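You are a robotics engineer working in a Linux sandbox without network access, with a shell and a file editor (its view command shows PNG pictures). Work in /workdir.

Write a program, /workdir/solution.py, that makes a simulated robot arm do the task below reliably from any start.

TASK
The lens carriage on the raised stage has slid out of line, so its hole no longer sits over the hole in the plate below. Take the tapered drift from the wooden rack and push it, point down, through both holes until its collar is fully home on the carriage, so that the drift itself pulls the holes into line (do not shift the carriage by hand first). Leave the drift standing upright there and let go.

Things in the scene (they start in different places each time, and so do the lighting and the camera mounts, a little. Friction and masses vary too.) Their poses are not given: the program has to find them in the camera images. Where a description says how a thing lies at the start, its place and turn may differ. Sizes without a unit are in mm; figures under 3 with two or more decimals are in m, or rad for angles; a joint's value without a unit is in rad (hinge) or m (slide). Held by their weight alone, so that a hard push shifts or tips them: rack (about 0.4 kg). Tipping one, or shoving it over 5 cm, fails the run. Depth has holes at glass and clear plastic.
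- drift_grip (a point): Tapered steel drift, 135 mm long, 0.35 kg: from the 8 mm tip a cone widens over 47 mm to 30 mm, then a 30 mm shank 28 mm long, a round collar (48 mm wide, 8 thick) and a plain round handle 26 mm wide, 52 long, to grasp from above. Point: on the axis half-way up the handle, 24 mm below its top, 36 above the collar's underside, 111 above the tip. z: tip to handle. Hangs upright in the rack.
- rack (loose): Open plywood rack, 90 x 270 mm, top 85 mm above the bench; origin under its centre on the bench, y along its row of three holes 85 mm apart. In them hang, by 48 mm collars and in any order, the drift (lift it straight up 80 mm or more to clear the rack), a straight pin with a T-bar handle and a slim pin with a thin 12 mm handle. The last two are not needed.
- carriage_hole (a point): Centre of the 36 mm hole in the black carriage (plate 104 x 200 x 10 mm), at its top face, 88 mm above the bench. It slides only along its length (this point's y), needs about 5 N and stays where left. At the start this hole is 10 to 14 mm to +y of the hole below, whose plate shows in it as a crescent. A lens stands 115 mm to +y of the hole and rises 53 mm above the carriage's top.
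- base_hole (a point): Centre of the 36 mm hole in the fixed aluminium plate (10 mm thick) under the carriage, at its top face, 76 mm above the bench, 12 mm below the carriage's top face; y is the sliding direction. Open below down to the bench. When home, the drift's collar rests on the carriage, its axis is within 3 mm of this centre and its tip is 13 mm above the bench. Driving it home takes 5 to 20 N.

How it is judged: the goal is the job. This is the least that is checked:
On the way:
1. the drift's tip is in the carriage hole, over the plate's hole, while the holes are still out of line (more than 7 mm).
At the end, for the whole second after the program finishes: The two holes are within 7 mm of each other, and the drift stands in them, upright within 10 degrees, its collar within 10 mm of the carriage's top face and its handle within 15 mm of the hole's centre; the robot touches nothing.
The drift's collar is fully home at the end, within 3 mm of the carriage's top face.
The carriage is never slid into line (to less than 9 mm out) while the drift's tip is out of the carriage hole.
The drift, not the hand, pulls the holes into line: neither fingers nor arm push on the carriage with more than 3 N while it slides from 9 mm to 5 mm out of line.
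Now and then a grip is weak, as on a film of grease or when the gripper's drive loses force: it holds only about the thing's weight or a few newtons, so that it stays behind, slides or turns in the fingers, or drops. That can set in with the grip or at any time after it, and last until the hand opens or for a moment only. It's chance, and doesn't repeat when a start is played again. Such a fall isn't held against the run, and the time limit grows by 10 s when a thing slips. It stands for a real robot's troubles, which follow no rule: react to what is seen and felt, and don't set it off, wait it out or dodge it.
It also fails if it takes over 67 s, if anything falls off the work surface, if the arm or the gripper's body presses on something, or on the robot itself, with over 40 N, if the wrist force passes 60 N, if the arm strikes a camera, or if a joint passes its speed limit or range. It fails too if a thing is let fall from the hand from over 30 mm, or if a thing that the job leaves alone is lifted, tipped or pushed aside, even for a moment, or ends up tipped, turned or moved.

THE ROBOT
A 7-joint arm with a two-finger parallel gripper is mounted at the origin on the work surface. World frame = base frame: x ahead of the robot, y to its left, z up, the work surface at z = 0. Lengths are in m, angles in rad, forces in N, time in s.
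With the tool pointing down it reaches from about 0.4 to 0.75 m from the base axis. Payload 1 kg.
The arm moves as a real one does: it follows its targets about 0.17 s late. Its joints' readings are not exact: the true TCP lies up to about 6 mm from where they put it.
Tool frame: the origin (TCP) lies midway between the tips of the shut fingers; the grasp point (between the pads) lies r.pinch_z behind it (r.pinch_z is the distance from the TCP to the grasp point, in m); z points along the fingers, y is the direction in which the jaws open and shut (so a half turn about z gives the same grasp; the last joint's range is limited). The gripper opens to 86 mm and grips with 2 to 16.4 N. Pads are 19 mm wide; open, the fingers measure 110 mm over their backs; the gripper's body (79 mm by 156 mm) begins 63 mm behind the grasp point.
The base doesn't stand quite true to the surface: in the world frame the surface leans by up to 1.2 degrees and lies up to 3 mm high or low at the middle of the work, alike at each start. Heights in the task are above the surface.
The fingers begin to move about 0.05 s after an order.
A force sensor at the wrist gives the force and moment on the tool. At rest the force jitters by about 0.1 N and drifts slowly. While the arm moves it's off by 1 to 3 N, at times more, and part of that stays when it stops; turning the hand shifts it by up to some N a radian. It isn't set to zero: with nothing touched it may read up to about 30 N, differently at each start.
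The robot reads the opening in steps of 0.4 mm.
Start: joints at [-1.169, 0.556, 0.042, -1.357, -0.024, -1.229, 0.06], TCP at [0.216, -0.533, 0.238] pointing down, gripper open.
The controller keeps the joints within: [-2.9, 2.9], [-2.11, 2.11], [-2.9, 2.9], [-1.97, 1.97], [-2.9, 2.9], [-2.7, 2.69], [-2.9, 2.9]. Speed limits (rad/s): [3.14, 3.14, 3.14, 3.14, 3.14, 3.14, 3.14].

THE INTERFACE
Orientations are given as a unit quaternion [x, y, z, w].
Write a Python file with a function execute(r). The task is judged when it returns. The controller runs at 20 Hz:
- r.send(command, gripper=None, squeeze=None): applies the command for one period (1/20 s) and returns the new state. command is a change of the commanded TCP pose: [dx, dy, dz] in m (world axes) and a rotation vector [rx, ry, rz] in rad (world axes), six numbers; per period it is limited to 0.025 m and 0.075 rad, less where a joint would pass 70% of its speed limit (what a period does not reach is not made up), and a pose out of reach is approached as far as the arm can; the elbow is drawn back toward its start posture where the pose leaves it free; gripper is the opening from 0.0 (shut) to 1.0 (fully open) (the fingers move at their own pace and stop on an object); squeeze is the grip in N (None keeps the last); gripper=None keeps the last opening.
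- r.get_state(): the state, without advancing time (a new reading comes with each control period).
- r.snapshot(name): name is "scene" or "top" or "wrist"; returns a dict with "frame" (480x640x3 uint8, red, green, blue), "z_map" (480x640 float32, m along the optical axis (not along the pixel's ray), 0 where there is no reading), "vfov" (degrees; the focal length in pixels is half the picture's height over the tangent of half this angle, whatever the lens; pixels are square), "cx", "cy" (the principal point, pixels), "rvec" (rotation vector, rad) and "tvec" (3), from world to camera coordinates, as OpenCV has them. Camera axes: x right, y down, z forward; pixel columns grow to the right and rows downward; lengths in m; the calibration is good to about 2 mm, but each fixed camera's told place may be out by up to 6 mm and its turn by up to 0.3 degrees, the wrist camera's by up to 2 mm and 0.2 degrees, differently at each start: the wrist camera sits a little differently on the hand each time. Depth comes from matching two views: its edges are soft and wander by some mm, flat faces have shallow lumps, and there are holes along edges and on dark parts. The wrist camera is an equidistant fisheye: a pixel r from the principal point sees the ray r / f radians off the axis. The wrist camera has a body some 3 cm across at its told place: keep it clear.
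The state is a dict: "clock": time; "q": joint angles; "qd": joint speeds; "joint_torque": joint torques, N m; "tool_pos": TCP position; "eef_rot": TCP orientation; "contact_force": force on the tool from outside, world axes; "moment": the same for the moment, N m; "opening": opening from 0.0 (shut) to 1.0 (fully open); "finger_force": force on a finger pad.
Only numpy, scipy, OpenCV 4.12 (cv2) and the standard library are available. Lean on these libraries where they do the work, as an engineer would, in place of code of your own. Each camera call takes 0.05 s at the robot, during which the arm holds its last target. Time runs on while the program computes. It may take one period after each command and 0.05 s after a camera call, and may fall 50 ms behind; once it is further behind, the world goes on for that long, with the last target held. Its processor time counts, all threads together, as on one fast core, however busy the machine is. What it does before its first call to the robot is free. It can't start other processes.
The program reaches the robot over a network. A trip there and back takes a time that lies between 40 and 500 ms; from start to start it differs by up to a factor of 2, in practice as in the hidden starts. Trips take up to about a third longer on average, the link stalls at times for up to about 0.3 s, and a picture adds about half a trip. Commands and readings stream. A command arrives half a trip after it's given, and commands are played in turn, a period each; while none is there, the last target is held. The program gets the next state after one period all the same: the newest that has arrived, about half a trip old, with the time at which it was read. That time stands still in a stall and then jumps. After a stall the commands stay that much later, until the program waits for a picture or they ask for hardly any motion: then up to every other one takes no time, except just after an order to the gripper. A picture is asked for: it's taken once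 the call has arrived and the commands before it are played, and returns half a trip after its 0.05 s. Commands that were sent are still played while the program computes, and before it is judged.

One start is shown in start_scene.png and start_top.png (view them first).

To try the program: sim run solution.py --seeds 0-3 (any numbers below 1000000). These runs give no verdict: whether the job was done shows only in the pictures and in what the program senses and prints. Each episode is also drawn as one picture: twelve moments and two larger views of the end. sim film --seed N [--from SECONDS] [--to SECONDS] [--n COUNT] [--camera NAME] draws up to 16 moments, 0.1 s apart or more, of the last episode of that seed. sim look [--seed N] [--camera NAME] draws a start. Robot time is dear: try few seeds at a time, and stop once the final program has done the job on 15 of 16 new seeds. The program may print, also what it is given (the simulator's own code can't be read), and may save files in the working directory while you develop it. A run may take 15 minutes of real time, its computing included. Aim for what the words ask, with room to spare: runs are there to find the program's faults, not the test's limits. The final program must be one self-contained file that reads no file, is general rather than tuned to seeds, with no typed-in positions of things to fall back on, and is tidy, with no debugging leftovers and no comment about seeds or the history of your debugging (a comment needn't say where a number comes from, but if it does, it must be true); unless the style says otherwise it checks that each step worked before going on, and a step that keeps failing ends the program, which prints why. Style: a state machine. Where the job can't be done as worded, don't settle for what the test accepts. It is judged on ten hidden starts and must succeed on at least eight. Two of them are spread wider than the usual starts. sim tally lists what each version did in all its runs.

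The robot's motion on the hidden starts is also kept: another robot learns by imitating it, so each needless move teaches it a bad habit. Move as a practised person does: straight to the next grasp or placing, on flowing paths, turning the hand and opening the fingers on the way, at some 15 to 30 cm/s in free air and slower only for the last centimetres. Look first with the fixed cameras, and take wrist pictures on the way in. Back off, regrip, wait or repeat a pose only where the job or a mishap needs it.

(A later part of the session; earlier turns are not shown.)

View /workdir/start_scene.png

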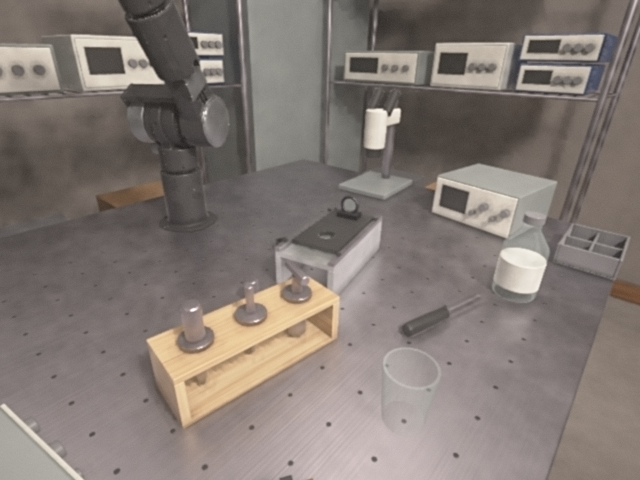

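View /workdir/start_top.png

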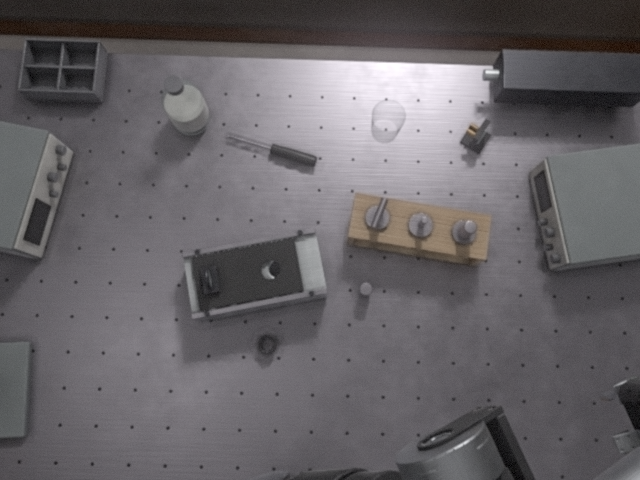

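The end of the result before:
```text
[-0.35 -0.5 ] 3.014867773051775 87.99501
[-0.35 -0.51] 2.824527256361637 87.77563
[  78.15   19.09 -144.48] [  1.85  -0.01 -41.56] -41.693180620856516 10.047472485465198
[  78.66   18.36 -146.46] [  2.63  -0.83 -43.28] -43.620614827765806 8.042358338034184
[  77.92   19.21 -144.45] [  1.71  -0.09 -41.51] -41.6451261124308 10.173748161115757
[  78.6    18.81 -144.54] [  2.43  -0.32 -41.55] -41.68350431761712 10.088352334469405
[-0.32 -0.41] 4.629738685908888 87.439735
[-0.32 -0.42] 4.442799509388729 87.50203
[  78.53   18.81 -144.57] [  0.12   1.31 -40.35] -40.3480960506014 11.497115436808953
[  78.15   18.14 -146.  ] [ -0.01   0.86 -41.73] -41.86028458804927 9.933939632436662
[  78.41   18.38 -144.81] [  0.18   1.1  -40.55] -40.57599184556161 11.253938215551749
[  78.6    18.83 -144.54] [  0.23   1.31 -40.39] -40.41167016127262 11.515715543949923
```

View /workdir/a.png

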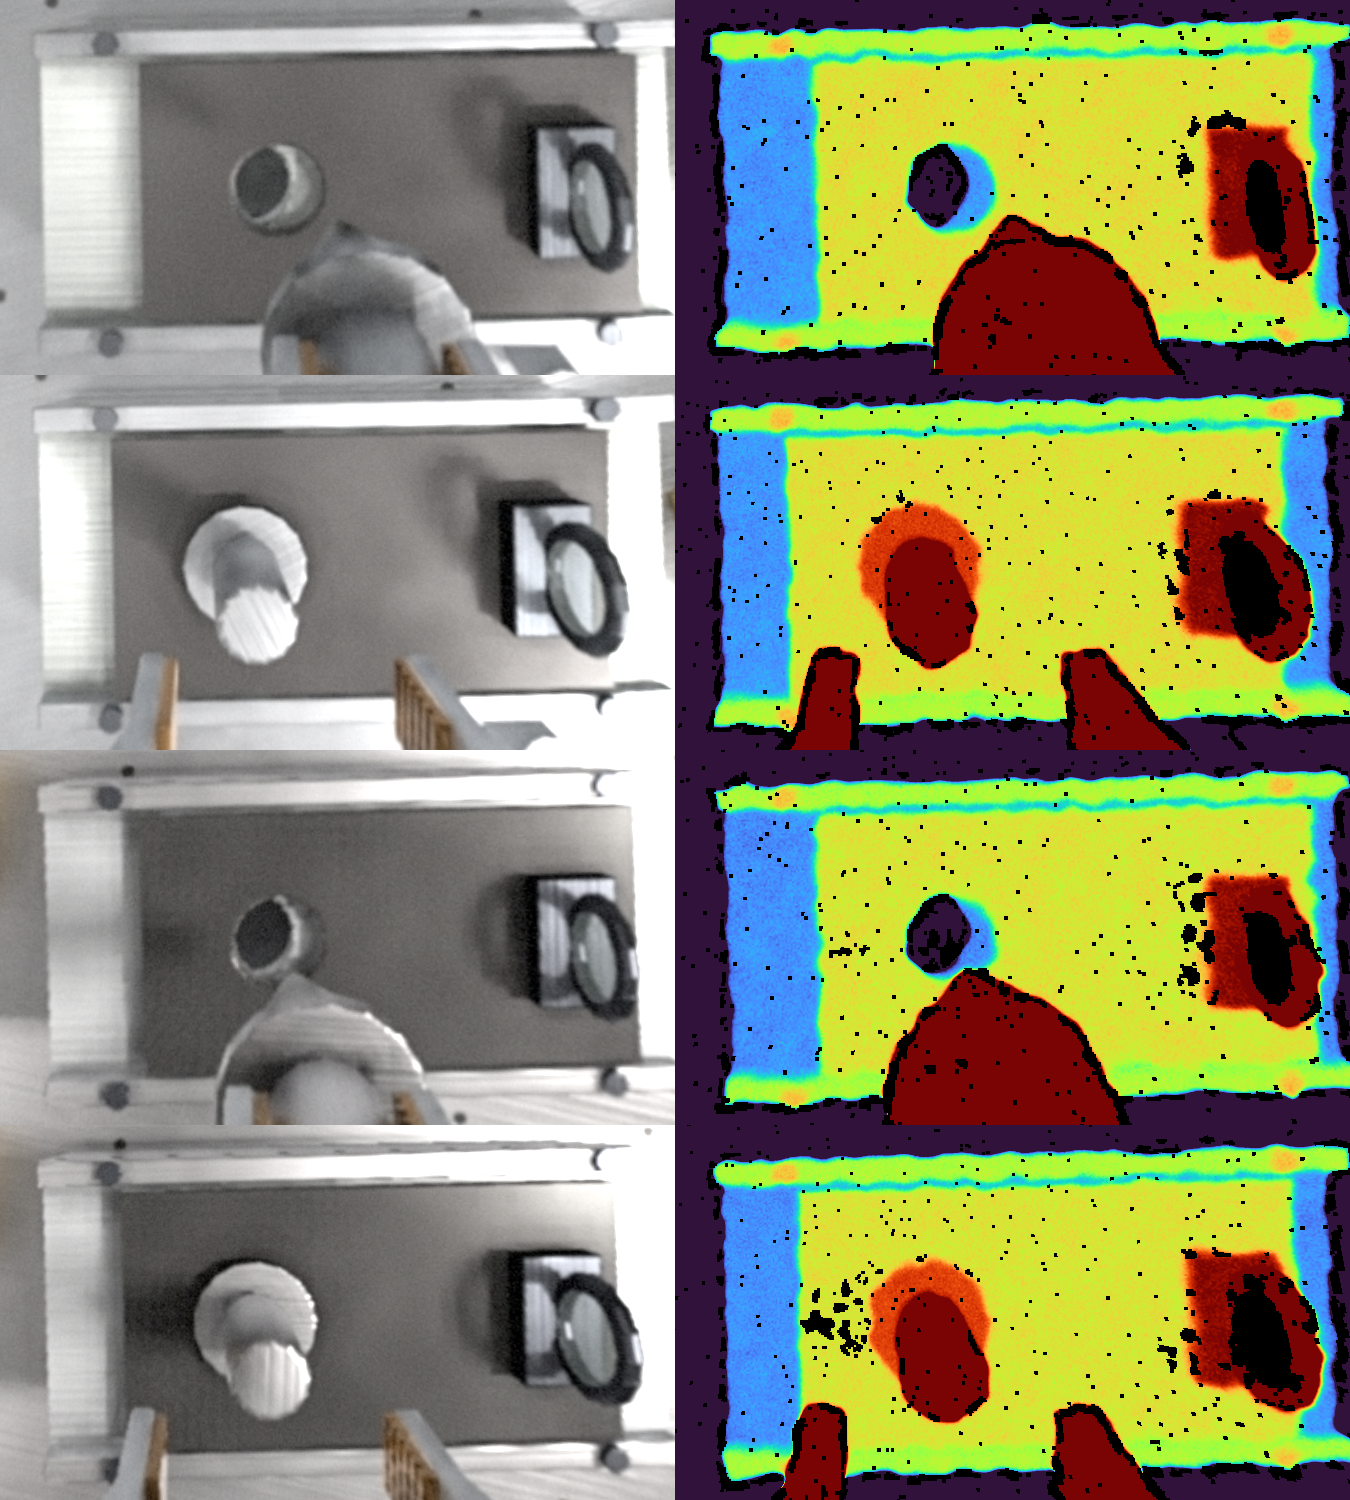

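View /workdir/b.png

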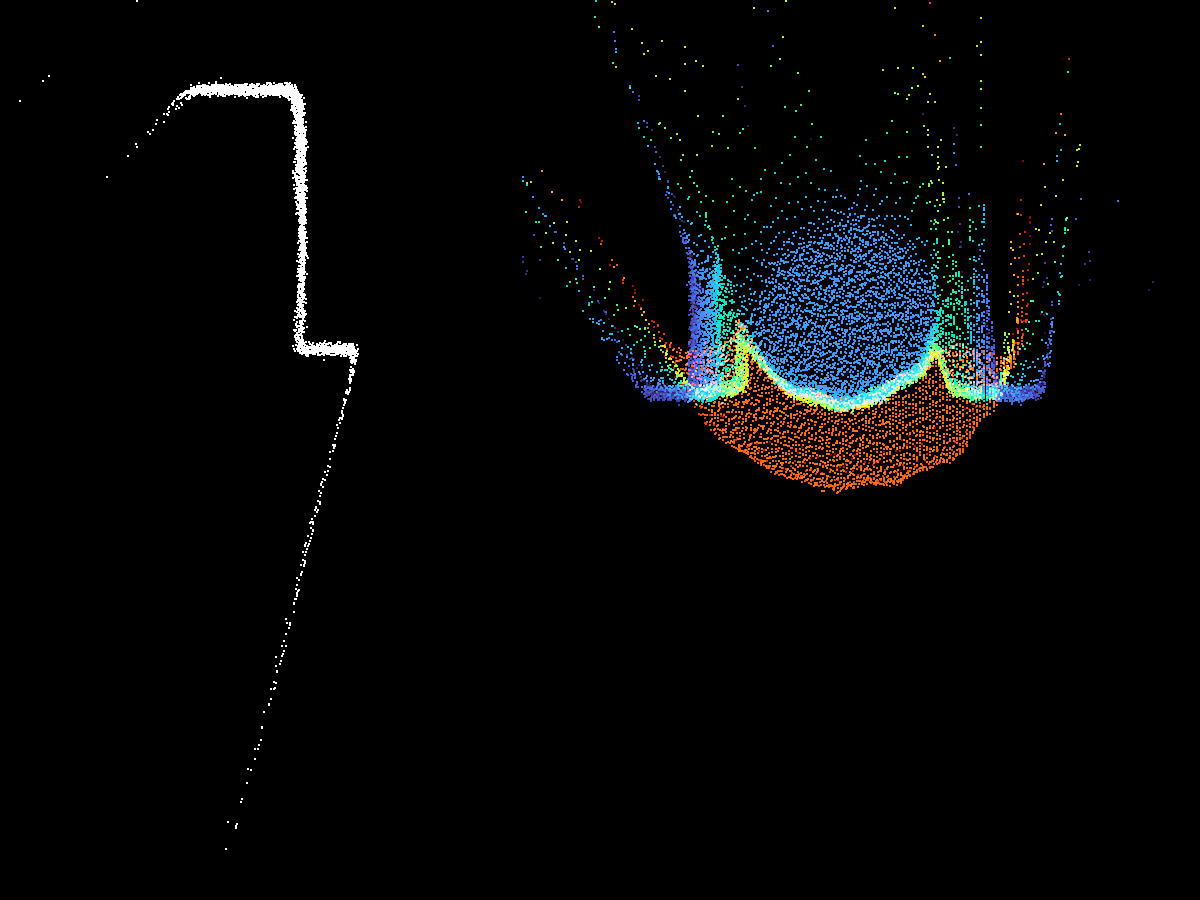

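```bash
cd /workdir; cat > solution.py <<'E'
"""Take the tapered drift from its rack and drive it through the carriage and the plate below.

Positions are kept in a level frame: the world frame tipped and shifted so that the bench is
z = 0. Each picture that shows enough of the bench fixes that frame anew.
"""
from collections import Counter, namedtuple

import cv2
import numpy as np
from scipy import ndimage
from scipy.optimize import least_squares
from scipy.spatial.transform import Rotation

cv2.setNumThreads(1)

PERIOD = 0.05
UP = np.array([0.0, 0.0, 1.0])

# The drift, measured along its axis from the collar's underside.
TIP, COLLAR_TOP, HANDLE_TOP = -0.075, 0.008, 0.060
HANDLE_WIDTH = 0.026
PROFILE = [(0, HANDLE_TOP), (0.013, HANDLE_TOP), (0.013, COLLAR_TOP), (0.024, COLLAR_TOP),
           (0.024, 0), (0.015, 0), (0.015, -0.028), (0.004, TIP), (0, TIP)]  # (radius, height)

RACK_SIZE, RACK_TOP, RACK_PITCH = (0.090, 0.270), 0.085, 0.085
CARRIAGE_SIZE, CARRIAGE_TOP = (0.104, 0.200), 0.088
STAGE_SIZE = (0.135, 0.255)
HOLE_RADIUS, HOLE_OFFSET, LENS_OFFSET = 0.018, 0.012, 0.115
TALLEST = RACK_TOP + HANDLE_TOP  # the pins' handles; the lens is a little lower

FULL_OPENING, JAW_OPENING, SQUEEZE = 0.086, 0.054, 16.4
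FINGER_GAP = 0.008  # fingertips to collar: close, so that they bear on it if the grip slides
LOOK_GAP = 0.045  # from fingertips or tip to the thing below, for a wrist picture
ENTRY_SHIFT = 0.008  # from the carriage hole's centre into the gap left by the crescent
SIDE_LEAD = 0.005  # the arm yields about this much to the carriage's friction
SEAT_PRESS = 0.004  # commanded past home, for a firm seat
HOME_GAP = 0.0015
FREE_SPEED, TURN_SPEED = 0.28, 0.9
MAX_VISITS = 5

Drift = namedtuple("Drift", "collar axis")  # centre of the collar's underside; tip-to-handle unit


class Failure(Exception):
    """The job cannot go on."""


class Frame:
    """A pose: turns points given in its own axes into its parent's."""

    def __init__(self, rot, pos):
        self.rot, self.pos = rot, np.asarray(pos, float)

    def __mul__(self, other):
        return Frame(self.rot * other.rot, self.apply(other.pos))

    def inv(self):
        return Frame(self.rot.inv(), -self.rot.inv().apply(self.pos))

    def apply(self, points):
        return points @ self.rot.as_matrix().T + self.pos

    def carry(self, drift):
        return Drift(self.apply(drift.collar), self.rot.apply(drift.axis))


def unit(vector):
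    return vector / np.linalg.norm(vector)


def at_height(point, z):
    return np.array([point[0], point[1], z])


def swing(start, end):
    """The smallest rotation that takes one direction to another."""
    return Rotation.align_vectors([end], [start])[0]


def lean(axis):
    return np.degrees(np.arccos(np.clip(axis[2], -1, 1)))


def hand_rotation(pointing, jaws, place):
    """Fingers along `pointing`, jaws along either sense of `jaws`, camera facing from the base."""
    y = unit(jaws - pointing * (jaws @ pointing))
    if np.cross(y, pointing)[:2] @ place[:2] < 0:
        y = -y
    return Rotation.from_matrix(np.c_[np.cross(y, pointing), y, pointing])


def distance_to_segment(point, start, end):
    span, offset = (end - start)[:2], (point - start)[:2]
    return np.linalg.norm(offset - span * np.clip(offset @ span / (span @ span + 1e-12), 0, 1))


# ---------------------------------------------------------------------------------- pictures

class View:
    """One picture and its point cloud, in the level frame of the bench that it shows."""

    def __init__(self, shot, fisheye, level):
        self.rgb, self.fisheye = shot["frame"], fisheye
        depth = np.where(shot["z_map"] > 0, shot["z_map"], np.nan)
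        self.focal = depth.shape[0] / 2 / np.tan(np.radians(shot["vfov"]) / 2)
        self.centre = np.array([shot["cx"], shot["cy"]])
        rows, cols = np.indices(depth.shape, np.float32)
        x, y = (cols - shot["cx"]) / self.focal, (rows - shot["cy"]) / self.focal
        reach = depth
        if fisheye:
            angle = np.maximum(np.hypot(x, y), 1e-6)
            reach = depth * np.tan(angle) / angle
        local = np.dstack([x * reach, y * reach, depth])
        in_world = Frame(Rotation.from_rotvec(shot["rvec"]), shot["tvec"]).inv()
        self.level = find_bench(in_world.apply(local[::6, ::6].reshape(-1, 3))) or level
        self.camera = self.level.inv() * in_world
        self.cloud = self.camera.apply(local)

    def points(self, step):
        points = self.cloud[::step, ::step].reshape(-1, 3)
        return points[np.isfinite(points[:, 2])]

    def sample(self, image, grid, mode=cv2.INTER_NEAREST):
        """What the image shows in the direction of each grid point."""
        p = self.camera.inv().apply(grid)
        off_axis = np.maximum(np.hypot(p[..., 0], p[..., 1]), 1e-9)
        scale = np.arctan2(off_axis, p[..., 2]) / off_axis if self.fisheye else 1 / p[..., 2]
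        pixels = (self.centre + self.focal * p[..., :2] * scale[..., None]).astype(np.float32)
        return cv2.remap(np.ascontiguousarray(image, np.float32), pixels, None, mode,
                         borderValue=(np.nan,) * 3)


def find_bench(points):
    """The level frame, from a robust plane fit; None if too little bench is seen."""
    points = points[np.abs(points[:, 2]) < 0.03]
    if len(points) < 500:
        return None
    design = np.c_[points[:, :2], np.ones(len(points))]
    plane = np.array([0, 0, np.median(points[:, 2])])
    for tolerance in (0.015, 0.008, 0.005, 0.004):
        near = np.abs(points[:, 2] - design @ plane) < tolerance
        plane = np.linalg.lstsq(design[near], points[near, 2], rcond=None)[0]
    return Frame(swing(UP, unit(np.r_[-plane[:2], 1])), plane[2] * UP)


def level_grid(xs, ys, z):
    x, y = np.meshgrid(xs, ys, indexing="ij")
    return np.dstack([x, y, np.full_like(x, z)])


def patch_around(point, half, cell):
    offsets = np.arange(-half, half + cell / 2, cell)
    return level_grid(point[0] + offsets, point[1] + offsets, point[2])


def disc(cells):
    """A round kernel of the given radius."""
    offsets = np.arange(-int(cells), int(cells) + 1)
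    return (np.hypot(*np.meshgrid(offsets, offsets)) <= cells).astype(np.uint8)


def morph(mask, operation, cells):
    return cv2.morphologyEx(mask.astype(np.uint8), operation, disc(cells)) > 0


def regions(mask, least):
    count, labels, stats, _ = cv2.connectedComponentsWithStats(mask.astype(np.uint8))
    return [labels == k for k in range(1, count) if stats[k, cv2.CC_STAT_AREA] >= least]


def boxes_like(mask, grid, size):
    """(misfit, centre, long direction) of each region of the mask that has about this size."""
    found = []
    for region in regions(mask, 1000):
        centre, sides, angle = cv2.minAreaRect(grid[region][:, :2].astype(np.float32))
        angle = np.radians(angle + (90 if sides[1] > sides[0] else 0))
        misfit = np.abs(np.sort(sides) - size).max()
        if misfit < 0.035:
            found.append((misfit, at_height(centre, grid[0, 0, 2]),
                          np.array([np.cos(angle), np.sin(angle), 0])))
    return sorted(found, key=lambda box: box[0])


class Overview:
    """The arm's working area in the top picture, resampled at the height of the rack's top."""

    CELL = 0.002

    def __init__(self, view):
        self.view = view
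        self.grid = level_grid(np.arange(0.28, 0.88, self.CELL), np.arange(-0.55, 0.55, self.CELL),
                               RACK_TOP)
        self.raw_height = view.sample(view.cloud[..., 2], self.grid)
        nearest = ndimage.distance_transform_edt(np.isnan(self.raw_height), return_distances=False,
                                                 return_indices=True)
        self.height = self.raw_height[tuple(nearest)]
        bench_colour = np.median(view.rgb[np.abs(view.cloud[..., 2]) < 0.005][::20], axis=0)
        colour = np.nan_to_num(view.sample(view.rgb, self.grid, cv2.INTER_LINEAR)) / bench_colour
        colour = cv2.GaussianBlur(colour, (0, 0), 0.8)
        self.brightness = colour.mean(axis=2)
        warmth = (colour[..., 0] - colour[..., 2]) / (self.brightness + 0.05)
        wood = (warmth > 0.25) & (self.height > 0.06)
        self.wood = ndimage.binary_fill_holes(morph(wood, cv2.MORPH_CLOSE, 4))

    def find_pins(self):
        """The rack's three holes, the drift's first; None if they are not made out."""
        racks = boxes_like(morph(self.wood, cv2.MORPH_OPEN, 3), self.grid, RACK_SIZE)
        if not racks:
            return None
        _, centre, row = racks[0]
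        points = self.view.points(1)
        points = points[(points[:, 2] > RACK_TOP + 0.022) & (points[:, 2] < TALLEST + 0.02)]
        pins = []
        for slot in (centre + k * RACK_PITCH * row for k in (-1, 0, 1)):
            handle = points[np.linalg.norm((points - slot)[:, :2], axis=1) < RACK_PITCH / 2, :2]
            length = np.linalg.eigvalsh(np.cov(handle.T))[1] if len(handle) > 5 else 0
            pins.append((length, len(handle), slot))
        *round_pins, t_bar = sorted(pins, key=lambda pin: pin[0])
        slim, drift = sorted(round_pins, key=lambda pin: pin[1])
        return [drift[2], slim[2], t_bar[2]]

    def find_stage(self):
        """The carriage's hole and its sliding direction (toward the lens), or None."""
        plateau = (self.height > 0.06) & (self.height < 0.105) & ~morph(self.wood, cv2.MORPH_DILATE, 4)
        plateau = morph(ndimage.binary_fill_holes(morph(plateau, cv2.MORPH_CLOSE, 2)), cv2.MORPH_OPEN, 10)
        grey = np.clip(self.brightness * 128, 0, 255).astype(np.uint8)
        dark = np.zeros_like(plateau)
        for region in regions(plateau, 3000):
            dark |= region & (grey <= cv2.threshold(grey[region], 0, 255, cv2.THRESH_OTSU)[0])
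        dark = morph(ndimage.binary_fill_holes(dark), cv2.MORPH_OPEN, 8)
        sunk = ndimage.uniform_filter(np.where(np.isnan(self.raw_height), 0.5,
                                               self.raw_height < CARRIAGE_TOP - 0.015), 9)
        for _, centre, length in (boxes_like(dark, self.grid, CARRIAGE_SIZE)
                                  + boxes_like(plateau, self.grid, STAGE_SIZE)):
            along = (self.grid - centre) @ length
            across = (self.grid - centre) @ np.cross(UP, length)
            score = np.where((np.abs(along) < 0.06) & (np.abs(across) < 0.015), sunk, 0)
            if score.max() > 0.4:
                hole = self.grid[score > 0.8 * score.max()].mean(axis=0)
                return at_height(hole, CARRIAGE_TOP), length * np.sign((centre - hole) @ length)
        return None


def find_hole(view, guess):
    """Centre of the carriage's hole in a wrist picture, or None."""
    cell = 0.0005
    grid = patch_around(guess, 0.045, cell)
    rise = view.sample(view.cloud[..., 2], grid) - CARRIAGE_TOP
    hidden = morph(rise > 0.008, cv2.MORPH_DILATE, 4)
    sunk, flat = (rise < -0.005) & ~hidden, (np.abs(rise) < 0.005) & ~hidden
    kernel = disc(HOLE_RADIUS / cell).astype(np.float32)
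    score = cv2.filter2D(sunk.astype(np.float32) - flat, -1, kernel / kernel.sum(),
                         borderType=cv2.BORDER_CONSTANT)
    score[np.linalg.norm(grid - guess, axis=2) > 0.025] = -1
    if score.max() < 0.3:
        return None
    return grid[score > score.max() - 0.02].mean(axis=0)


# --------------------------------------------------------------------------- the drift's shape

class DriftShape:
    """Signed distance to the drift's surface, tabulated over radius and height."""

    CELL, REACH = 0.00025, 0.11

    def __init__(self):
        outline = np.array(PROFILE + [(-r, h) for r, h in reversed(PROFILE)])
        inside = np.zeros((round(2 * self.REACH / self.CELL),) * 2, np.uint8)
        cv2.fillPoly(inside, [np.round((outline + self.REACH) / self.CELL).astype(np.int32)], 1)
        self.table = self.CELL * (ndimage.distance_transform_edt(1 - inside)
                                  - ndimage.distance_transform_edt(inside))

    def distance(self, points, collar, axis):
        """For one pose, or for a stack of poses (then one row per pose)."""
        offsets = points - collar[..., None, :]
        height = np.einsum("...ij,...j->...i", offsets, axis)
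        radius = np.sqrt(np.maximum(np.einsum("...j,...j->...", offsets, offsets) - height ** 2, 0))
        return ndimage.map_coordinates(self.table, (np.array([height, radius]) + self.REACH) / self.CELL,
                                       order=1, mode="nearest")

    def best_of(self, points, collars, axes):
        """The candidate pose that explains most points."""
        points = points[::len(points) // 150 + 1]
        cost = np.minimum(np.abs(self.distance(points, collars, axes)), 0.005).sum(axis=1)
        return Drift(collars[cost.argmin()], axes[cost.argmin()])

    def fit(self, points, guess, may_tilt=True):
        """The refined pose, and the share of the nearby points that lie on the drift."""
        points = points[self.distance(points, *guess) < 0.006]
        if len(points) < 60:
            return guess, 0.0
        points = points[::len(points) // 600 + 1]
        sideways = np.linalg.svd(guess.axis[None])[2][1:] * may_tilt

        def pose(p):
            return Drift(guess.collar + p[:3] / 1000, unit(guess.axis + p[3:] @ sideways / 50))

        def misfit(p):
            return 1000 * self.distance(points, *pose(p - 1))

        result = least_squares(misfit, np.ones(5), loss="cauchy", f_scale=0.6, diff_step=0.02,
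                               ftol=1e-4, max_nfev=20)
        return pose(result.x - 1), np.mean(np.abs(result.fun) < 1.2)


SHAPE = DriftShape()


def find_standing_drift(view, floor, near, radius):
    """The drift where it stands by its collar on a face at height `floor`, or None.

    Of the three pins only the drift has a broad flat top.
    """
    cell = 0.001
    grid = patch_around(at_height(near, floor + HANDLE_TOP), radius, cell)
    top = np.abs(view.sample(view.cloud[..., 2], grid) - grid[..., 2]) < 0.005
    tops = regions(morph(morph(top, cv2.MORPH_CLOSE, 1), cv2.MORPH_OPEN, 9), 250)
    points = view.points(2)
    points = points[points[:, 2] > floor + 0.004]
    for region in tops:
        guess = Drift(at_height(grid[region].mean(axis=0), floor), UP)
        drift, share = SHAPE.fit(points, guess)
        if share > 0.6:
            return drift
    return None


def find_held_drift(view, tool, pinch):
    """The drift in the tool's frame, however it has slid or turned between the pads, or None."""
    points = tool.inv().apply(view.points(2))
    points = points[(np.abs(points[:, 1]) < 0.009) & (points[:, 2] > -0.06)
                    & (np.linalg.norm(points, axis=1) < 0.07)]
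    if len(points) < 100:
        return None
    turn, slide, side = (a.reshape(-1, 1) for a in np.meshgrid(
        np.radians(np.arange(-105, 106, 5)), np.arange(0.018, 0.072, 0.004), [-0.006, 0, 0.006]))
    axes = np.hstack([np.sin(turn), 0 * turn, -np.cos(turn)])
    collars = -pinch * UP - slide * axes + side * np.cross(axes, [0, 1, 0])
    rough = SHAPE.best_of(points, collars, axes)
    points = tool.inv().apply(view.points(2))
    on_fingers = (np.abs(points[:, 1]) > 0.010) & (np.abs(points[:, 0]) < 0.015) & (points[:, 2] < 0.003)
    drift, share = SHAPE.fit(points[~on_fingers], rough)
    return drift if share > 0.5 else None


# ------------------------------------------------------------------------------------ the arm

class Arm:
    """Streams smooth paths, given in the level frame, and keeps track of the commanded pose."""

    def __init__(self, robot):
        self.robot = robot
        self.level = Frame(Rotation.identity(), np.zeros(3))
        self.state = robot.get_state()
        self.command = self.reading()
        shot = robot.snapshot("wrist")
        self.tool_in_camera = Frame(Rotation.from_rotvec(shot["rvec"]), shot["tvec"]) * self.reading()

    def reading(self):
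        return Frame(Rotation.from_quat(self.state["eef_rot"]), self.state["tool_pos"])

    @property
    def pose(self):
        return self.level.inv() * self.reading()

    @property
    def target(self):
        return self.level.inv() * self.command

    @property
    def width(self):
        return self.state["opening"] * FULL_OPENING

    @property
    def force(self):
        return self.state["contact_force"]

    def sync(self):
        """At rest and unloaded, the reading tells where the commanded pose is."""
        self.command = self.reading()

    def look(self, camera):
        view = View(self.robot.snapshot(camera), camera == "wrist", self.level)
        self.level, self.state = view.level, self.robot.get_state()
        return view

    def tool_in(self, view):
        """Where the tool was at the moment of a wrist picture."""
        return view.camera * self.tool_in_camera

    def step(self, change=np.zeros(6), width=None, squeeze=None):
        opening = None if width is None else width / FULL_OPENING
        self.state = self.robot.send(change, gripper=opening, squeeze=squeeze)
        self.command = Frame(Rotation.from_rotvec(change[3:]) * self.command.rot,
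                             self.command.pos + change[:3])

    def wait(self, until, seconds, width=None, squeeze=None):
        """Hold still until the condition is met; False if it isn't in time."""
        self.step(width=width, squeeze=squeeze)
        for _ in range(round(seconds / PERIOD)):
            if until():
                return True
            self.step()
        return until()

    def move(self, legs, rot=None, turn_leg=0, blend=0.45, width=None, stop=None):
        """Flow through (point, speed) legs, turning to `rot` during one of them.

        Corners and ends are rounded over `blend` seconds. Returns False if `stop` cut it short.
        """
        here, steps = self.command.pos, []
        for k, (point, speed) in enumerate(legs):
            change = np.r_[self.level.apply(point) - here, np.zeros(3)]
            if rot is not None and k == turn_leg:
                change[3:] = (self.level.rot * rot * self.command.rot.inv()).as_rotvec()
            seconds = max(np.linalg.norm(change[:3]) / speed, np.linalg.norm(change[3:]) / TURN_SPEED)
            count = max(1, round(seconds / PERIOD))
            steps += [change / count] * count
            here = here + change[:3]
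        window = np.hanning(round(blend / PERIOD) + 2)[1:-1]
        for change in np.array([np.convolve(s, window / window.sum()) for s in np.transpose(steps)]).T:
            self.step(change, width)
            width = None
            if stop and stop():
                return False
        return True


# ------------------------------------------------------------------------------------ the job

class Job:
    """The state machine: each state does one step, checks it and returns the next state."""

    def __init__(self, robot):
        self.arm = Arm(robot)
        self.pinch = robot.pinch_z
        self.pins = None  # the rack's holes, the drift's first
        self.hole = None  # the carriage's hole, as it lay at the start
        self.slide = None  # the carriage's direction, toward the lens
        self.drift = None  # the drift, where last seen out of the hand
        self.held = None  # the drift in the tool's frame
        self.free_force = None  # the wrist's reading with the drift hanging free

    def run(self):
        visits, state = Counter(), self.survey
        while state:
            name = state.__name__
            visits[name] += 1
            if visits[name] > MAX_VISITS:
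                raise Failure(f"the step '{name}' keeps failing")
            self.say(name)
            state = state()

    def say(self, text):
        print(f"{self.arm.state['clock']:5.1f} s  {text}")

    def retry(self, reason, state):
        self.say("  " + reason)
        return state

    def dropped(self):
        return self.arm.width < HANDLE_WIDTH - 0.006

    def load(self):
        return self.arm.force - self.free_force

    def upright_hand(self):
        """The hand's rotation that stands the held drift upright."""
        rot = hand_rotation(-UP, self.slide, self.hole)
        return swing(rot.apply(self.held.axis), UP) * rot

    def hand_for(self, shift, tip_height):
        """The TCP's place for the upright drift's tip to be `shift` from the hole toward the plate's."""
        collar = at_height(self.hole - shift * self.slide, tip_height - TIP)
        return collar - self.upright_hand().apply(self.held.collar)

    def survey(self):
        overview = Overview(self.arm.look("top"))
        self.pins, stage = overview.find_pins(), overview.find_stage()
        if self.pins is None or stage is None:
            return self.retry("rack or stage not made out from above", self.survey)
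        self.hole, self.slide = stage
        return self.reach

    def reach(self):
        start, over = self.arm.target.pos, at_height(self.pins[0], TALLEST + LOOK_GAP)
        way_in = over + 0.04 * unit(at_height(start - over, 0)) + 0.015 * UP
        self.arm.move([(way_in, FREE_SPEED), (over, 0.15)], hand_rotation(-UP, self.slide, self.hole),
                      width=JAW_OPENING)
        return self.locate

    def locate(self):
        view = self.arm.look("wrist")
        self.arm.sync()
        self.drift = find_standing_drift(view, RACK_TOP, self.pins[0], 2.3 * RACK_PITCH)
        if self.drift is None:
            return self.retry("no drift seen in the rack", self.locate)
        # The top camera's error is much the same for everything that it saw.
        self.pins.sort(key=lambda pin: np.linalg.norm(pin - self.drift.collar))
        error = at_height(self.drift.collar - self.pins[0], 0)
        self.pins = [pin + error for pin in self.pins]
        self.hole = self.hole + error
        return self.grasp

    def grasp(self):
        collar, axis = self.drift
        axis = UP if lean(axis) < 4 else axis
        rot = hand_rotation(-axis, self.slide, self.hole)
        grip = collar + (COLLAR_TOP + FINGER_GAP) * axis
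        self.arm.move([(collar + (HANDLE_TOP + 0.012) * axis, 0.15), (grip + 0.012 * axis, 0.15),
                       (grip, 0.07)], rot, blend=0.3)
        self.arm.wait(lambda: self.arm.state["finger_force"] > 0.8 * SQUEEZE, 1.0, 0.0, SQUEEZE)
        if abs(self.arm.width - HANDLE_WIDTH) > 0.003 or self.arm.state["finger_force"] < 0.6 * SQUEEZE:
            return self.retry("no firm grip on the handle", self.search)
        self.arm.sync()
        self.held = Frame(rot, grip).inv().carry(Drift(collar, axis))
        return self.carry

    def carry(self):
        start, goal = self.arm.target.pos, self.hand_for(ENTRY_SHIFT, CARRIAGE_TOP + LOOK_GAP)
        tall = self.pins[1:] + [self.hole + LENS_OFFSET * self.slide]
        in_way = any(distance_to_segment(thing, start, goal) < 0.07 for thing in tall)
        height = self.hand_for(0, TALLEST + 0.04 if in_way else CARRIAGE_TOP + LOOK_GAP + 0.015)[2]
        way_in = at_height(goal + 0.02 * unit(at_height(start - goal, 0)), height)
        if not self.arm.move([(at_height(start, height), 0.22), (way_in, FREE_SPEED), (goal, 0.18)],
                             self.upright_hand(), turn_leg=1, stop=self.dropped):
            return self.retry("the drift has left the fingers", self.search)
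        return self.aim

    def aim(self):
        view = self.arm.look("wrist")
        held = find_held_drift(view, self.arm.tool_in(view), self.pinch)
        if self.dropped():
            return self.retry("the drift has left the fingers", self.search)
        hole = find_hole(view, self.hole)
        if held is None or hole is None:
            return self.retry("drift or hole not made out", self.aim)
        print("DBG aim", (held.collar * 1e3).round(1), np.degrees(held.axis).round(1), ((hole - self.hole) * 1e3).round(1))
        self.held, self.hole, self.free_force = held, hole, self.arm.force
        return self.drive

    def drive(self):
        shift, home = HOLE_OFFSET + SIDE_LEAD, CARRIAGE_TOP + TIP
        legs = [(self.hand_for(ENTRY_SHIFT, CARRIAGE_TOP + 0.012), 0.13),
                (self.hand_for(ENTRY_SHIFT, CARRIAGE_TOP - 0.005), 0.08),
                (self.hand_for(shift, CARRIAGE_TOP - 0.05), 0.06),
                (self.hand_for(shift, home + 0.006), 0.06),
                (self.hand_for(shift, home - SEAT_PRESS), 0.03)]
        mouth = self.hand_for(0, CARRIAGE_TOP - 0.008)[2]

        def blocked():
            return np.linalg.norm(self.load()) > (9 if self.arm.pose.pos[2] > mouth else 30)

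        finished = self.arm.move(legs, self.upright_hand(), blend=0.25,
                                 stop=lambda: self.dropped() or blocked())
        if self.dropped():
            return self.retry("the drift has left the fingers", self.search)
        if not finished and self.arm.pose.pos[2] > mouth:
            self.arm.move([(self.hand_for(ENTRY_SHIFT, CARRIAGE_TOP + LOOK_GAP), 0.15)], blend=0.15)
            return self.retry("the tip struck beside the hole", self.aim)
        return self.check_seat

    def check_seat(self):
        view = self.arm.look("wrist")
        tool = self.arm.tool_in(view)
        held = find_held_drift(view, tool, self.pinch)
        if held is None:
            return self.retry("the drift is not seen in the hand", self.search)
        self.held, self.drift = held, tool.carry(held)
        gap = self.drift.collar[2] - CARRIAGE_TOP
        print("DBG seat", round(gap * 1e3, 1), (held.collar * 1e3).round(1), np.degrees(self.drift.axis).round(1), self.load().round(1))
        if gap > HOME_GAP:
            return self.retry(f"the collar is {gap * 1000:.1f} mm short of home", self.press)
        return self.release

    def press(self):
        """Push on until the seat is felt; a sliding grip ends with the fingertips on the collar."""
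        here = self.hand_for(HOLE_OFFSET + SIDE_LEAD, 0)
        bottom = at_height(here, CARRIAGE_TOP + COLLAR_TOP - SEAT_PRESS)
        self.arm.move([(bottom, 0.025)], blend=0.2, stop=lambda: self.load()[2] > 24)
        return self.check_seat

    def release(self):
        rest = self.arm.pose.pos
        self.arm.move([(rest, 0.05)], blend=0.1)
        if not self.arm.wait(lambda: self.arm.width > HANDLE_WIDTH + 0.004, 1.5, JAW_OPENING):
            return self.retry("the fingers have not opened", self.release)
        self.arm.move([(at_height(rest, CARRIAGE_TOP + HANDLE_TOP + 0.035), 0.18)], blend=0.35)
        return self.verify

    def verify(self):
        drift = find_standing_drift(self.arm.look("wrist"), CARRIAGE_TOP, self.hole, 0.05)
        if drift is None or drift.collar[2] - CARRIAGE_TOP > HOME_GAP + 0.001 or lean(drift.axis) > 5:
            return self.retry("the drift does not stand home", self.search)
        print("DBG end", ((drift.collar - self.hole) @ np.c_[np.cross(self.slide, UP), self.slide, UP] * 1e3).round(1), lean(drift.axis).round(1))
        self.say(f"done: the collar is {(drift.collar[2] - CARRIAGE_TOP) * 1000:.1f} mm from the carriage")
        return None

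    def search(self):
        self.arm.wait(lambda: False, 1.0)
        self.arm.look("wrist")
        raise Failure("lost")


def execute(r):
    try:
        Job(r).run()
    except Failure as failure:
        print("Stopped:", failure)
E
cat > t3.py <<'E'
from solution import *
import pickle,glob,time
np.set_printoptions(precision=4,suppress=True)
I=Frame(Rotation.identity(),np.zeros(3))
for f in sorted(glob.glob('data/g_*')):
    d=pickle.load(open(f,'rb'));t=time.time()
    o=Overview(View(d['top'],False,I));print(o.find_pins()[0],o.find_stage(),round(time.time()-t,3), np.nanmax(o.view.cloud[40:150,100:250,2]))
s=d['state'];shot=d['wrist'];tic=Frame(Rotation.from_rotvec(shot["rvec"]), shot["tvec"])*Frame(Rotation.from_quat(s['eef_rot']),s['tool_pos'])
for f,h in zip(sorted(glob.glob('data/r_*'))[:2],([ 0.61726112,-0.22865754],[0.60808408,0.18552753])):
    log,pics=pickle.load(open(f,'rb'));h=np.r_[h,.088]
    t=time.time();v=View(pics[1][1],True,I);t1=time.time();print(find_standing_drift(v,.085,pics[1][2]['tool_pos'],.2),t1-t,time.time()-t1)
    for k in(2,3,4,5):
        v=View(pics[k][1],True,I);t=time.time();d=find_held_drift(v,v.camera*tic,.0115);print(d,time.time()-t,find_hole(v,h) if k in(3,4) else (v.camera*tic).carry(d),time.time()-t)
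    print(find_standing_drift(View(pics[6][1],True,I),.088,h,.05))
E
OMP_NUM_THREADS=1 python3 t3.py
```

```text
[0.5244 0.1392 0.085 ] (array([ 0.6089, -0.2169,  0.088 ]), array([-0.2728,  0.9621,  0.    ])) 0.13 0.17430778464562158
[ 0.6847 -0.1642  0.085 ] (array([0.5086, 0.1363, 0.088 ]), array([0.289 , 0.9573, 0.    ])) 0.13 0.17374624944861816
[ 0.5761 -0.1068  0.085 ] (array([0.6063, 0.189 , 0.088 ]), array([0.2425, 0.9701, 0.    ])) 0.119 0.17451010481185403
Traceback (most recent call last):
  File "/workdir/t3.py", line 7, in <module>
    o=Overview(View(d['top'],False,I));print(o.find_pins()[0],o.find_stage(),round(time.time()-t,3), np.nanmax(o.view.cloud[40:150,100:250,2]))
                                             ~~~~~~~~~~~~~^^^
TypeError: 'NoneType' object is not subscriptable
```

```bash
cd /workdir; cat > t4.py <<'E'
from solution import *
import pickle,glob
I=Frame(Rotation.identity(),np.zeros(3));o=[]
for f in sorted(glob.glob('data/g_*')):
    ov=Overview(View(pickle.load(open(f,'rb'))['top'],False,I));im=np.dstack([np.clip(ov.brightness*100,0,255)]*3).astype(np.uint8);im[ov.wood,2]=255;o.append(im)
    print([ (np.round(cv2.minAreaRect(ov.grid[r][:,:2].astype(np.float32))[1],3),r.sum()) for r in regions(morph(ov.wood,cv2.MORPH_OPEN,3),100)])
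cv2.imwrite('a.png',np.vstack([np.hstack(o[i:i+2]) for i in range(0,8,2)]))
E
python3 t4.py
```

View /workdir/a.png

```text
[(array([0.271, 0.092]), np.int64(5204))]
[(array([0.093, 0.266]), np.int64(4460))]
[(array([0.268, 0.093]), np.int64(5244))]
[(array([0.228, 0.087]), np.int64(4297)), (array([0.025, 0.021]), np.int64(110))]
[(array([0.264, 0.091]), np.int64(5065))]
[(array([0.27 , 0.089]), np.int64(4986))]
[(array([0.266, 0.092]), np.int64(5148))]
[(array([0.09 , 0.262]), np.int64(4932))]
```

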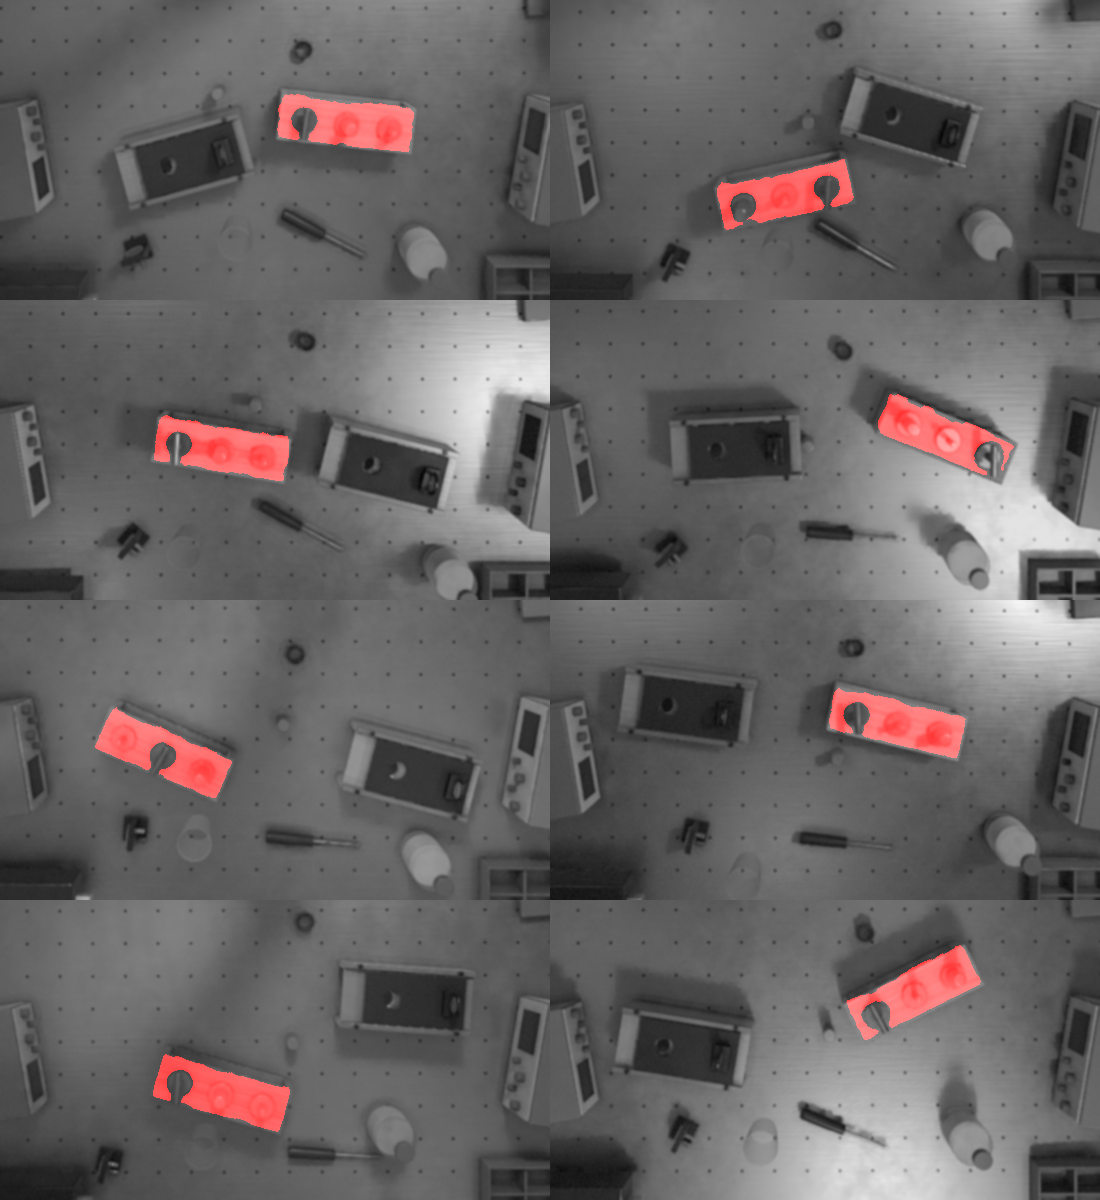

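```bash
cd /workdir; python3 - <<'E'
s=open('solution.py').read()
s=s.replace("self.wood = ndimage.binary_fill_holes(morph(wood, cv2.MORPH_CLOSE, 4))","self.wood = morph(morph(wood, cv2.MORPH_OPEN, 1), cv2.MORPH_CLOSE, 15)  # bridges the collars")
s=s.replace("boxes_like(morph(self.wood, cv2.MORPH_OPEN, 3), self.grid","boxes_like(self.wood, self.grid")
open('solution.py','w').write(s)
E
python3 t4.py; OMP_NUM_THREADS=1 python3 t3.py
```

```text
[(array([0.271, 0.092]), np.int64(5815))]
[(array([0.093, 0.266]), np.int64(5683))]
[(array([0.268, 0.093]), np.int64(5835))]
[(array([0.269, 0.086]), np.int64(5166))]
[(array([0.265, 0.091]), np.int64(5656))]
[(array([0.27 , 0.089]), np.int64(5610))]
[(array([0.266, 0.092]), np.int64(5764))]
[(array([0.09 , 0.262]), np.int64(5600))]
[0.5244 0.1392 0.085 ] (array([ 0.6089, -0.2169,  0.088 ]), array([-0.2728,  0.9621,  0.    ])) 0.101 0.17430778464562158
[ 0.6837 -0.1644  0.085 ] (array([0.5086, 0.1363, 0.088 ]), array([0.289 , 0.9573, 0.    ])) 0.103 0.17374624944861816
[ 0.5761 -0.1068  0.085 ] (array([0.6063, 0.189 , 0.088 ]), array([0.2425, 0.9701, 0.    ])) 0.097 0.17451010481185403
[0.5205 0.16   0.085 ] (array([ 0.58  , -0.2199,  0.088 ]), array([-0.0508,  0.9987,  0.    ])) 0.095 0.17602329630329905
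[ 0.6185 -0.1449  0.085 ] (array([0.6192, 0.2383, 0.088 ]), array([0.2663, 0.9639, 0.    ])) 0.099 0.17452226583521768
[0.5423 0.2251 0.085 ] (array([ 0.4882, -0.3152,  0.088 ]), array([0.1322, 0.9912, 0.    ])) 0.089 0.17319693667775393
[ 0.6642 -0.1078  0.085 ] (array([0.4783, 0.2256, 0.088 ]), array([0.083 , 0.9965, 0.    ])) 0.091 0.1719541831407252
[0.4256 0.2518 0.085 ] (array([ 0.5697, -0.3228,  0.088 ]), array([0.1644, 0.9864, 0.    ])) 0.093 0.17809131062885042
Drift(collar=array([0.5354, 0.1297, 0.0845]), axis=array([-0.0176,  0.0093,  0.9998])) 0.020949363708496094 0.031603336334228516
Drift(collar=array([ 0.0001, -0.0006,  0.0183]), axis=array([-0.0159, -0.0109, -0.9998])) 0.05590987205505371 Drift(collar=array([0.5354, 0.1301, 0.0844]), axis=array([-0.0151,  0.0067,  0.9999])) 0.05600452423095703
Drift(collar=array([-0.0003, -0.0008,  0.0183]), axis=array([-0.0078, -0.0042, -1.    ])) 0.05879831314086914 [ 0.6169 -0.2286  0.088 ] 0.06658053398132324
Drift(collar=array([-0.0002, -0.0014,  0.0183]), axis=array([-0.0102,  0.0054, -0.9999])) 0.05833005905151367 [ 0.6168 -0.2286  0.088 ] 0.06640815734863281
Drift(collar=array([ 0.    , -0.001 ,  0.0183]), axis=array([-0.0126, -0.0026, -0.9999])) 0.06152057647705078 Drift(collar=array([ 0.6203, -0.2412,  0.0874]), axis=array([-0.0148,  0.0006,  0.9999])) 0.06161665916442871
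Drift(collar=array([ 0.6208, -0.2407,  0.0877]), axis=array([ 0.0029, -0.0062,  1.    ]))
Drift(collar=array([ 0.574 , -0.1157,  0.0841]), axis=array([-0.0102, -0.0013,  0.9999])) 0.014181375503540039 0.02469038963317871
Drift(collar=array([-0.0014,  0.001 ,  0.0198]), axis=array([-0.0185, -0.0109, -0.9998])) 0.04093623161315918 Drift(collar=array([ 0.5738, -0.1164,  0.0839]), axis=array([-0.0154,  0.0142,  0.9998])) 0.04100847244262695
Drift(collar=array([-0.0019,  0.0003,  0.0197]), axis=array([-0.0059,  0.0047, -1.    ])) 0.04650259017944336 [0.6076 0.186  0.088 ] 0.052442312240600586
Drift(collar=array([-0.002 ,  0.0006,  0.0196]), axis=array([-0.0056, -0.0032, -1.    ])) 0.04437541961669922 [0.6064 0.1861 0.088 ] 0.05502152442932129
Drift(collar=array([-0.0015,  0.0006,  0.0197]), axis=array([-0.0168,  0.0029, -0.9999])) 0.06540441513061523 Drift(collar=array([0.6039, 0.1776, 0.0869]), axis=array([-0.0201, -0.0031,  0.9998])) 0.06549501419067383
Drift(collar=array([0.6043, 0.1771, 0.0871]), axis=array([-0.0155,  0.0022,  0.9999]))
```

```bash
cd /workdir; python3 - <<'E'
s=open('solution.py').read()
s=s.replace(", may_tilt=True","").replace(" * may_tilt","")
s=s.replace("""    return drift if share > 0.5 else None
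""","""    if share < 0.5:
        return None
    return Drift(drift.collar, -UP) if lean(-drift.axis) < 2 else drift  # less is the fit's noise
""")
open('solution.py','w').write(s)
E
cat solution.py wrap.py > dev.py; sim run dev.py --seeds 3-10
```

```text
seed 3: ran (13.37 s, 0.17 s of it while the program computed)
  peaks (forces smoothed over 0.04 s; joint_speed as a share of its limit): {'wrist_N': 22.49, 'joint_speed': 0.19}
  printed:
      0.0 s  survey
      0.4 s  reach
      3.7 s  locate
      3.9 s  grasp
      5.2 s  carry
      8.0 s  aim
    DBG aim [-2.5  0.5 15.5] [ -0.   -0.  -57.3] [-4.8 -5.7  0. ]
      8.2 s  drive
     10.3 s  check_seat
    DBG seat 0.3 [-1.7  0.6 15.4] [ 0.3 -0.4 57.3] [-6.7 10.2 19.9]
     10.6 s  release
     11.8 s  verify
    DBG end [ -0.4 -11.4   0.3] 0.2
     12.0 s  done: the collar is 0.3 mm from the carriage
    data/r_223380_4968.pkl
seed 4: ran (12.27 s, 0.31 s of it while the program computed)
  peaks (forces smoothed over 0.04 s; joint_speed as a share of its limit): {'wrist_N': 10.16, 'joint_speed': 0.15}
  printed:
      0.0 s  survey
      0.4 s  reach
      3.0 s  locate
      3.2 s  grasp
      4.5 s  carry
      7.0 s  aim
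    DBG aim [-1.9  0.7 16.4] [ -0.   -0.  -57.3] [-2.  6.  0.]
      7.2 s  drive
      9.3 s  check_seat
    DBG seat -0.5 [-1.1  0.7 16.5] [-0.  -0.1 57.3] [-3.3  4.9 11.7]
      9.5 s  release
     10.7 s  verify
    DBG end [ -0.8 -13.8  -0.4] 0.4
     10.9 s  done: the collar is -0.4 mm from the carriage
    data/r_223378_4970.pkl
seed 5: ran (14.3 s, 0.17 s of it while the program computed)
  peaks (forces smoothed over 0.04 s; joint_speed as a share of its limit): {'wrist_N': 19.76, 'joint_speed': 0.19}
  printed:
      0.0 s  survey
      0.4 s  reach
      4.0 s  locate
      4.2 s  grasp
      5.5 s  carry
      8.9 s  aim
    DBG aim [-1.8  0.7 15.6] [ -0.   -0.  -57.3] [-5.6 -1.1  0. ]
      9.2 s  drive
     11.3 s  check_seat
    DBG seat -0.3 [-1.1  1.2 15.6] [ 0.4 -0.3 57.3] [-5.1  8.7 16.5]
     11.5 s  release
     12.7 s  verify
    DBG end [ -1.3 -13.5  -0.2] 0.2
     12.9 s  done: the collar is -0.2 mm from the carriage
    data/r_223379_4969.pkl
seed 6: ran (13.18 s, 0.39 s of it while the program computed)
  peaks (forces smoothed over 0.04 s; joint_speed as a share of its limit): {'wrist_N': 20.04, 'joint_speed': 0.21}
  printed:
      0.0 s  survey
      0.4 s  reach
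      3.3 s  locate
      3.6 s  grasp
      5.0 s  carry
      7.7 s  aim
    DBG aim [-0.4  1.2 19.1] [ -0.   -0.  -57.3] [1.7 7.8 0. ]
      8.0 s  drive
     10.1 s  check_seat
    DBG seat -0.1 [-0.1  1.5 19.1] [ 0.1 -0.1 57.3] [-6.7  5.2 20.4]
     10.3 s  release
     11.5 s  verify
    DBG end [ -0.7 -13.6   0.1] 0.1
     11.8 s  done: the collar is 0.1 mm from the carriage
    data/r_223379_4972.pkl
seed 7: ran (14.42 s, 0.12 s of it while the program computed)
  peaks (forces smoothed over 0.04 s; joint_speed as a share of its limit): {'wrist_N': 7.66, 'joint_speed': 0.47}
  printed:
      0.0 s  survey
      0.4 s  reach
      4.0 s  locate
      4.2 s  grasp
      5.6 s  carry
      9.2 s  aim
    DBG aim [ 0.7  0.8 18. ] [ -3.7  -1.3 -57.2] [-8.3 -2.9  0. ]
      9.4 s  drive
     11.5 s  check_seat
    DBG seat -0.1 [-0.6  0.2 18. ] [-0.3 -1.2 57.3] [0.  6.1 7.9]
     11.7 s  release
     12.8 s  verify
    DBG end [ -2.6 -13.   -0.7] 0.5
     13.1 s  done: the collar is -0.7 mm from the carriage
    data/r_223405_5984.pkl
seed 8: ran (12.47 s, 0.19 s of it while the program computed)
  peaks (forces smoothed over 0.04 s; joint_speed as a share of its limit): {'wrist_N': 14.72, 'joint_speed': 0.18}
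  printed:
      0.0 s  survey
      0.4 s  reach
      2.8 s  locate
      3.0 s  grasp
      4.4 s  carry
      7.0 s  aim
    DBG aim [-2.3 -0.1 15.6] [ -0.   -0.  -57.3] [-1.4  4.3  0. ]
      7.2 s  drive
      9.3 s  check_seat
    DBG seat -0.5 [-1.8 -0.3 15.7] [ 0.3 -0.2 57.3] [-7.4  5.4 14. ]
      9.6 s  release
     10.8 s  verify
    DBG end [ -0.6 -11.6  -0.3] 0.2
     11.1 s  done: the collar is -0.3 mm from the carriage
    data/r_223405_6021.pkl
seed 9: ran (14.51 s, 0.2 s of it while the program computed)
  peaks (forces smoothed over 0.04 s; joint_speed as a share of its limit): {'wrist_N': 19.88, 'joint_speed': 0.24}
  printed:
      0.0 s  survey
      0.5 s  reach
      4.0 s  locate
      4.3 s  grasp
      5.8 s  carry
      8.9 s  aim
    DBG aim [-1.8  1.1 16.3] [ -0.   -0.  -57.3] [-2.1 -5.5  0. ]
      9.2 s  drive
     11.3 s  check_seat
    DBG seat -0.8 [-1.   1.3 16.2] [ 0.6 -0.5 57.3] [-5.4 10.2 14.8]
     11.6 s  release
     12.8 s  verify
    DBG end [ -2.1 -13.1  -0.9] 0.5
     13.1 s  done: the collar is -0.9 mm from the carriage
    data/r_223406_6024.pkl
seed 10: ran (12.46 s, 0.27 s of it while the program computed)
  peaks (forces smoothed over 0.04 s; joint_speed as a share of its limit): {'wrist_N': 13.24, 'joint_speed': 0.18}
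  printed:
      0.0 s  survey
      0.4 s  reach
      2.2 s  locate
      2.4 s  grasp
      3.7 s  carry
      7.0 s  aim
    DBG aim [-2.1 -0.8 16. ] [ -0.   -0.  -57.3] [ 7.5  6.6 -0. ]
      7.2 s  drive
      9.4 s  check_seat
    DBG seat 0.2 [-1.7 -0.7 16. ] [-0.1 -0.4 57.3] [-4.3  5.2 13.8]
      9.6 s  release
     10.8 s  verify
    DBG end [ -1.2 -12.4   0.3] 0.3
     11.1 s  done: the collar is 0.3 mm from the carriage
    data/r_223403_6050.pkl
seed 3 drawn, picture: /workdir/pics/film_19_3.png
seed 4 drawn, picture: /workdir/pics/film_19_4.png
seed 5 drawn, picture: /workdir/pics/film_19_5.png
seed 6 drawn, picture: /workdir/pics/film_19_6.png
seed 7 drawn, picture: /workdir/pics/film_19_7.png
seed 8 drawn, picture: /workdir/pics/film_19_8.png
seed 9 drawn, picture: /workdir/pics/film_19_9.png
seed 10 drawn, picture: /workdir/pics/film_19_10.png
8 run
```

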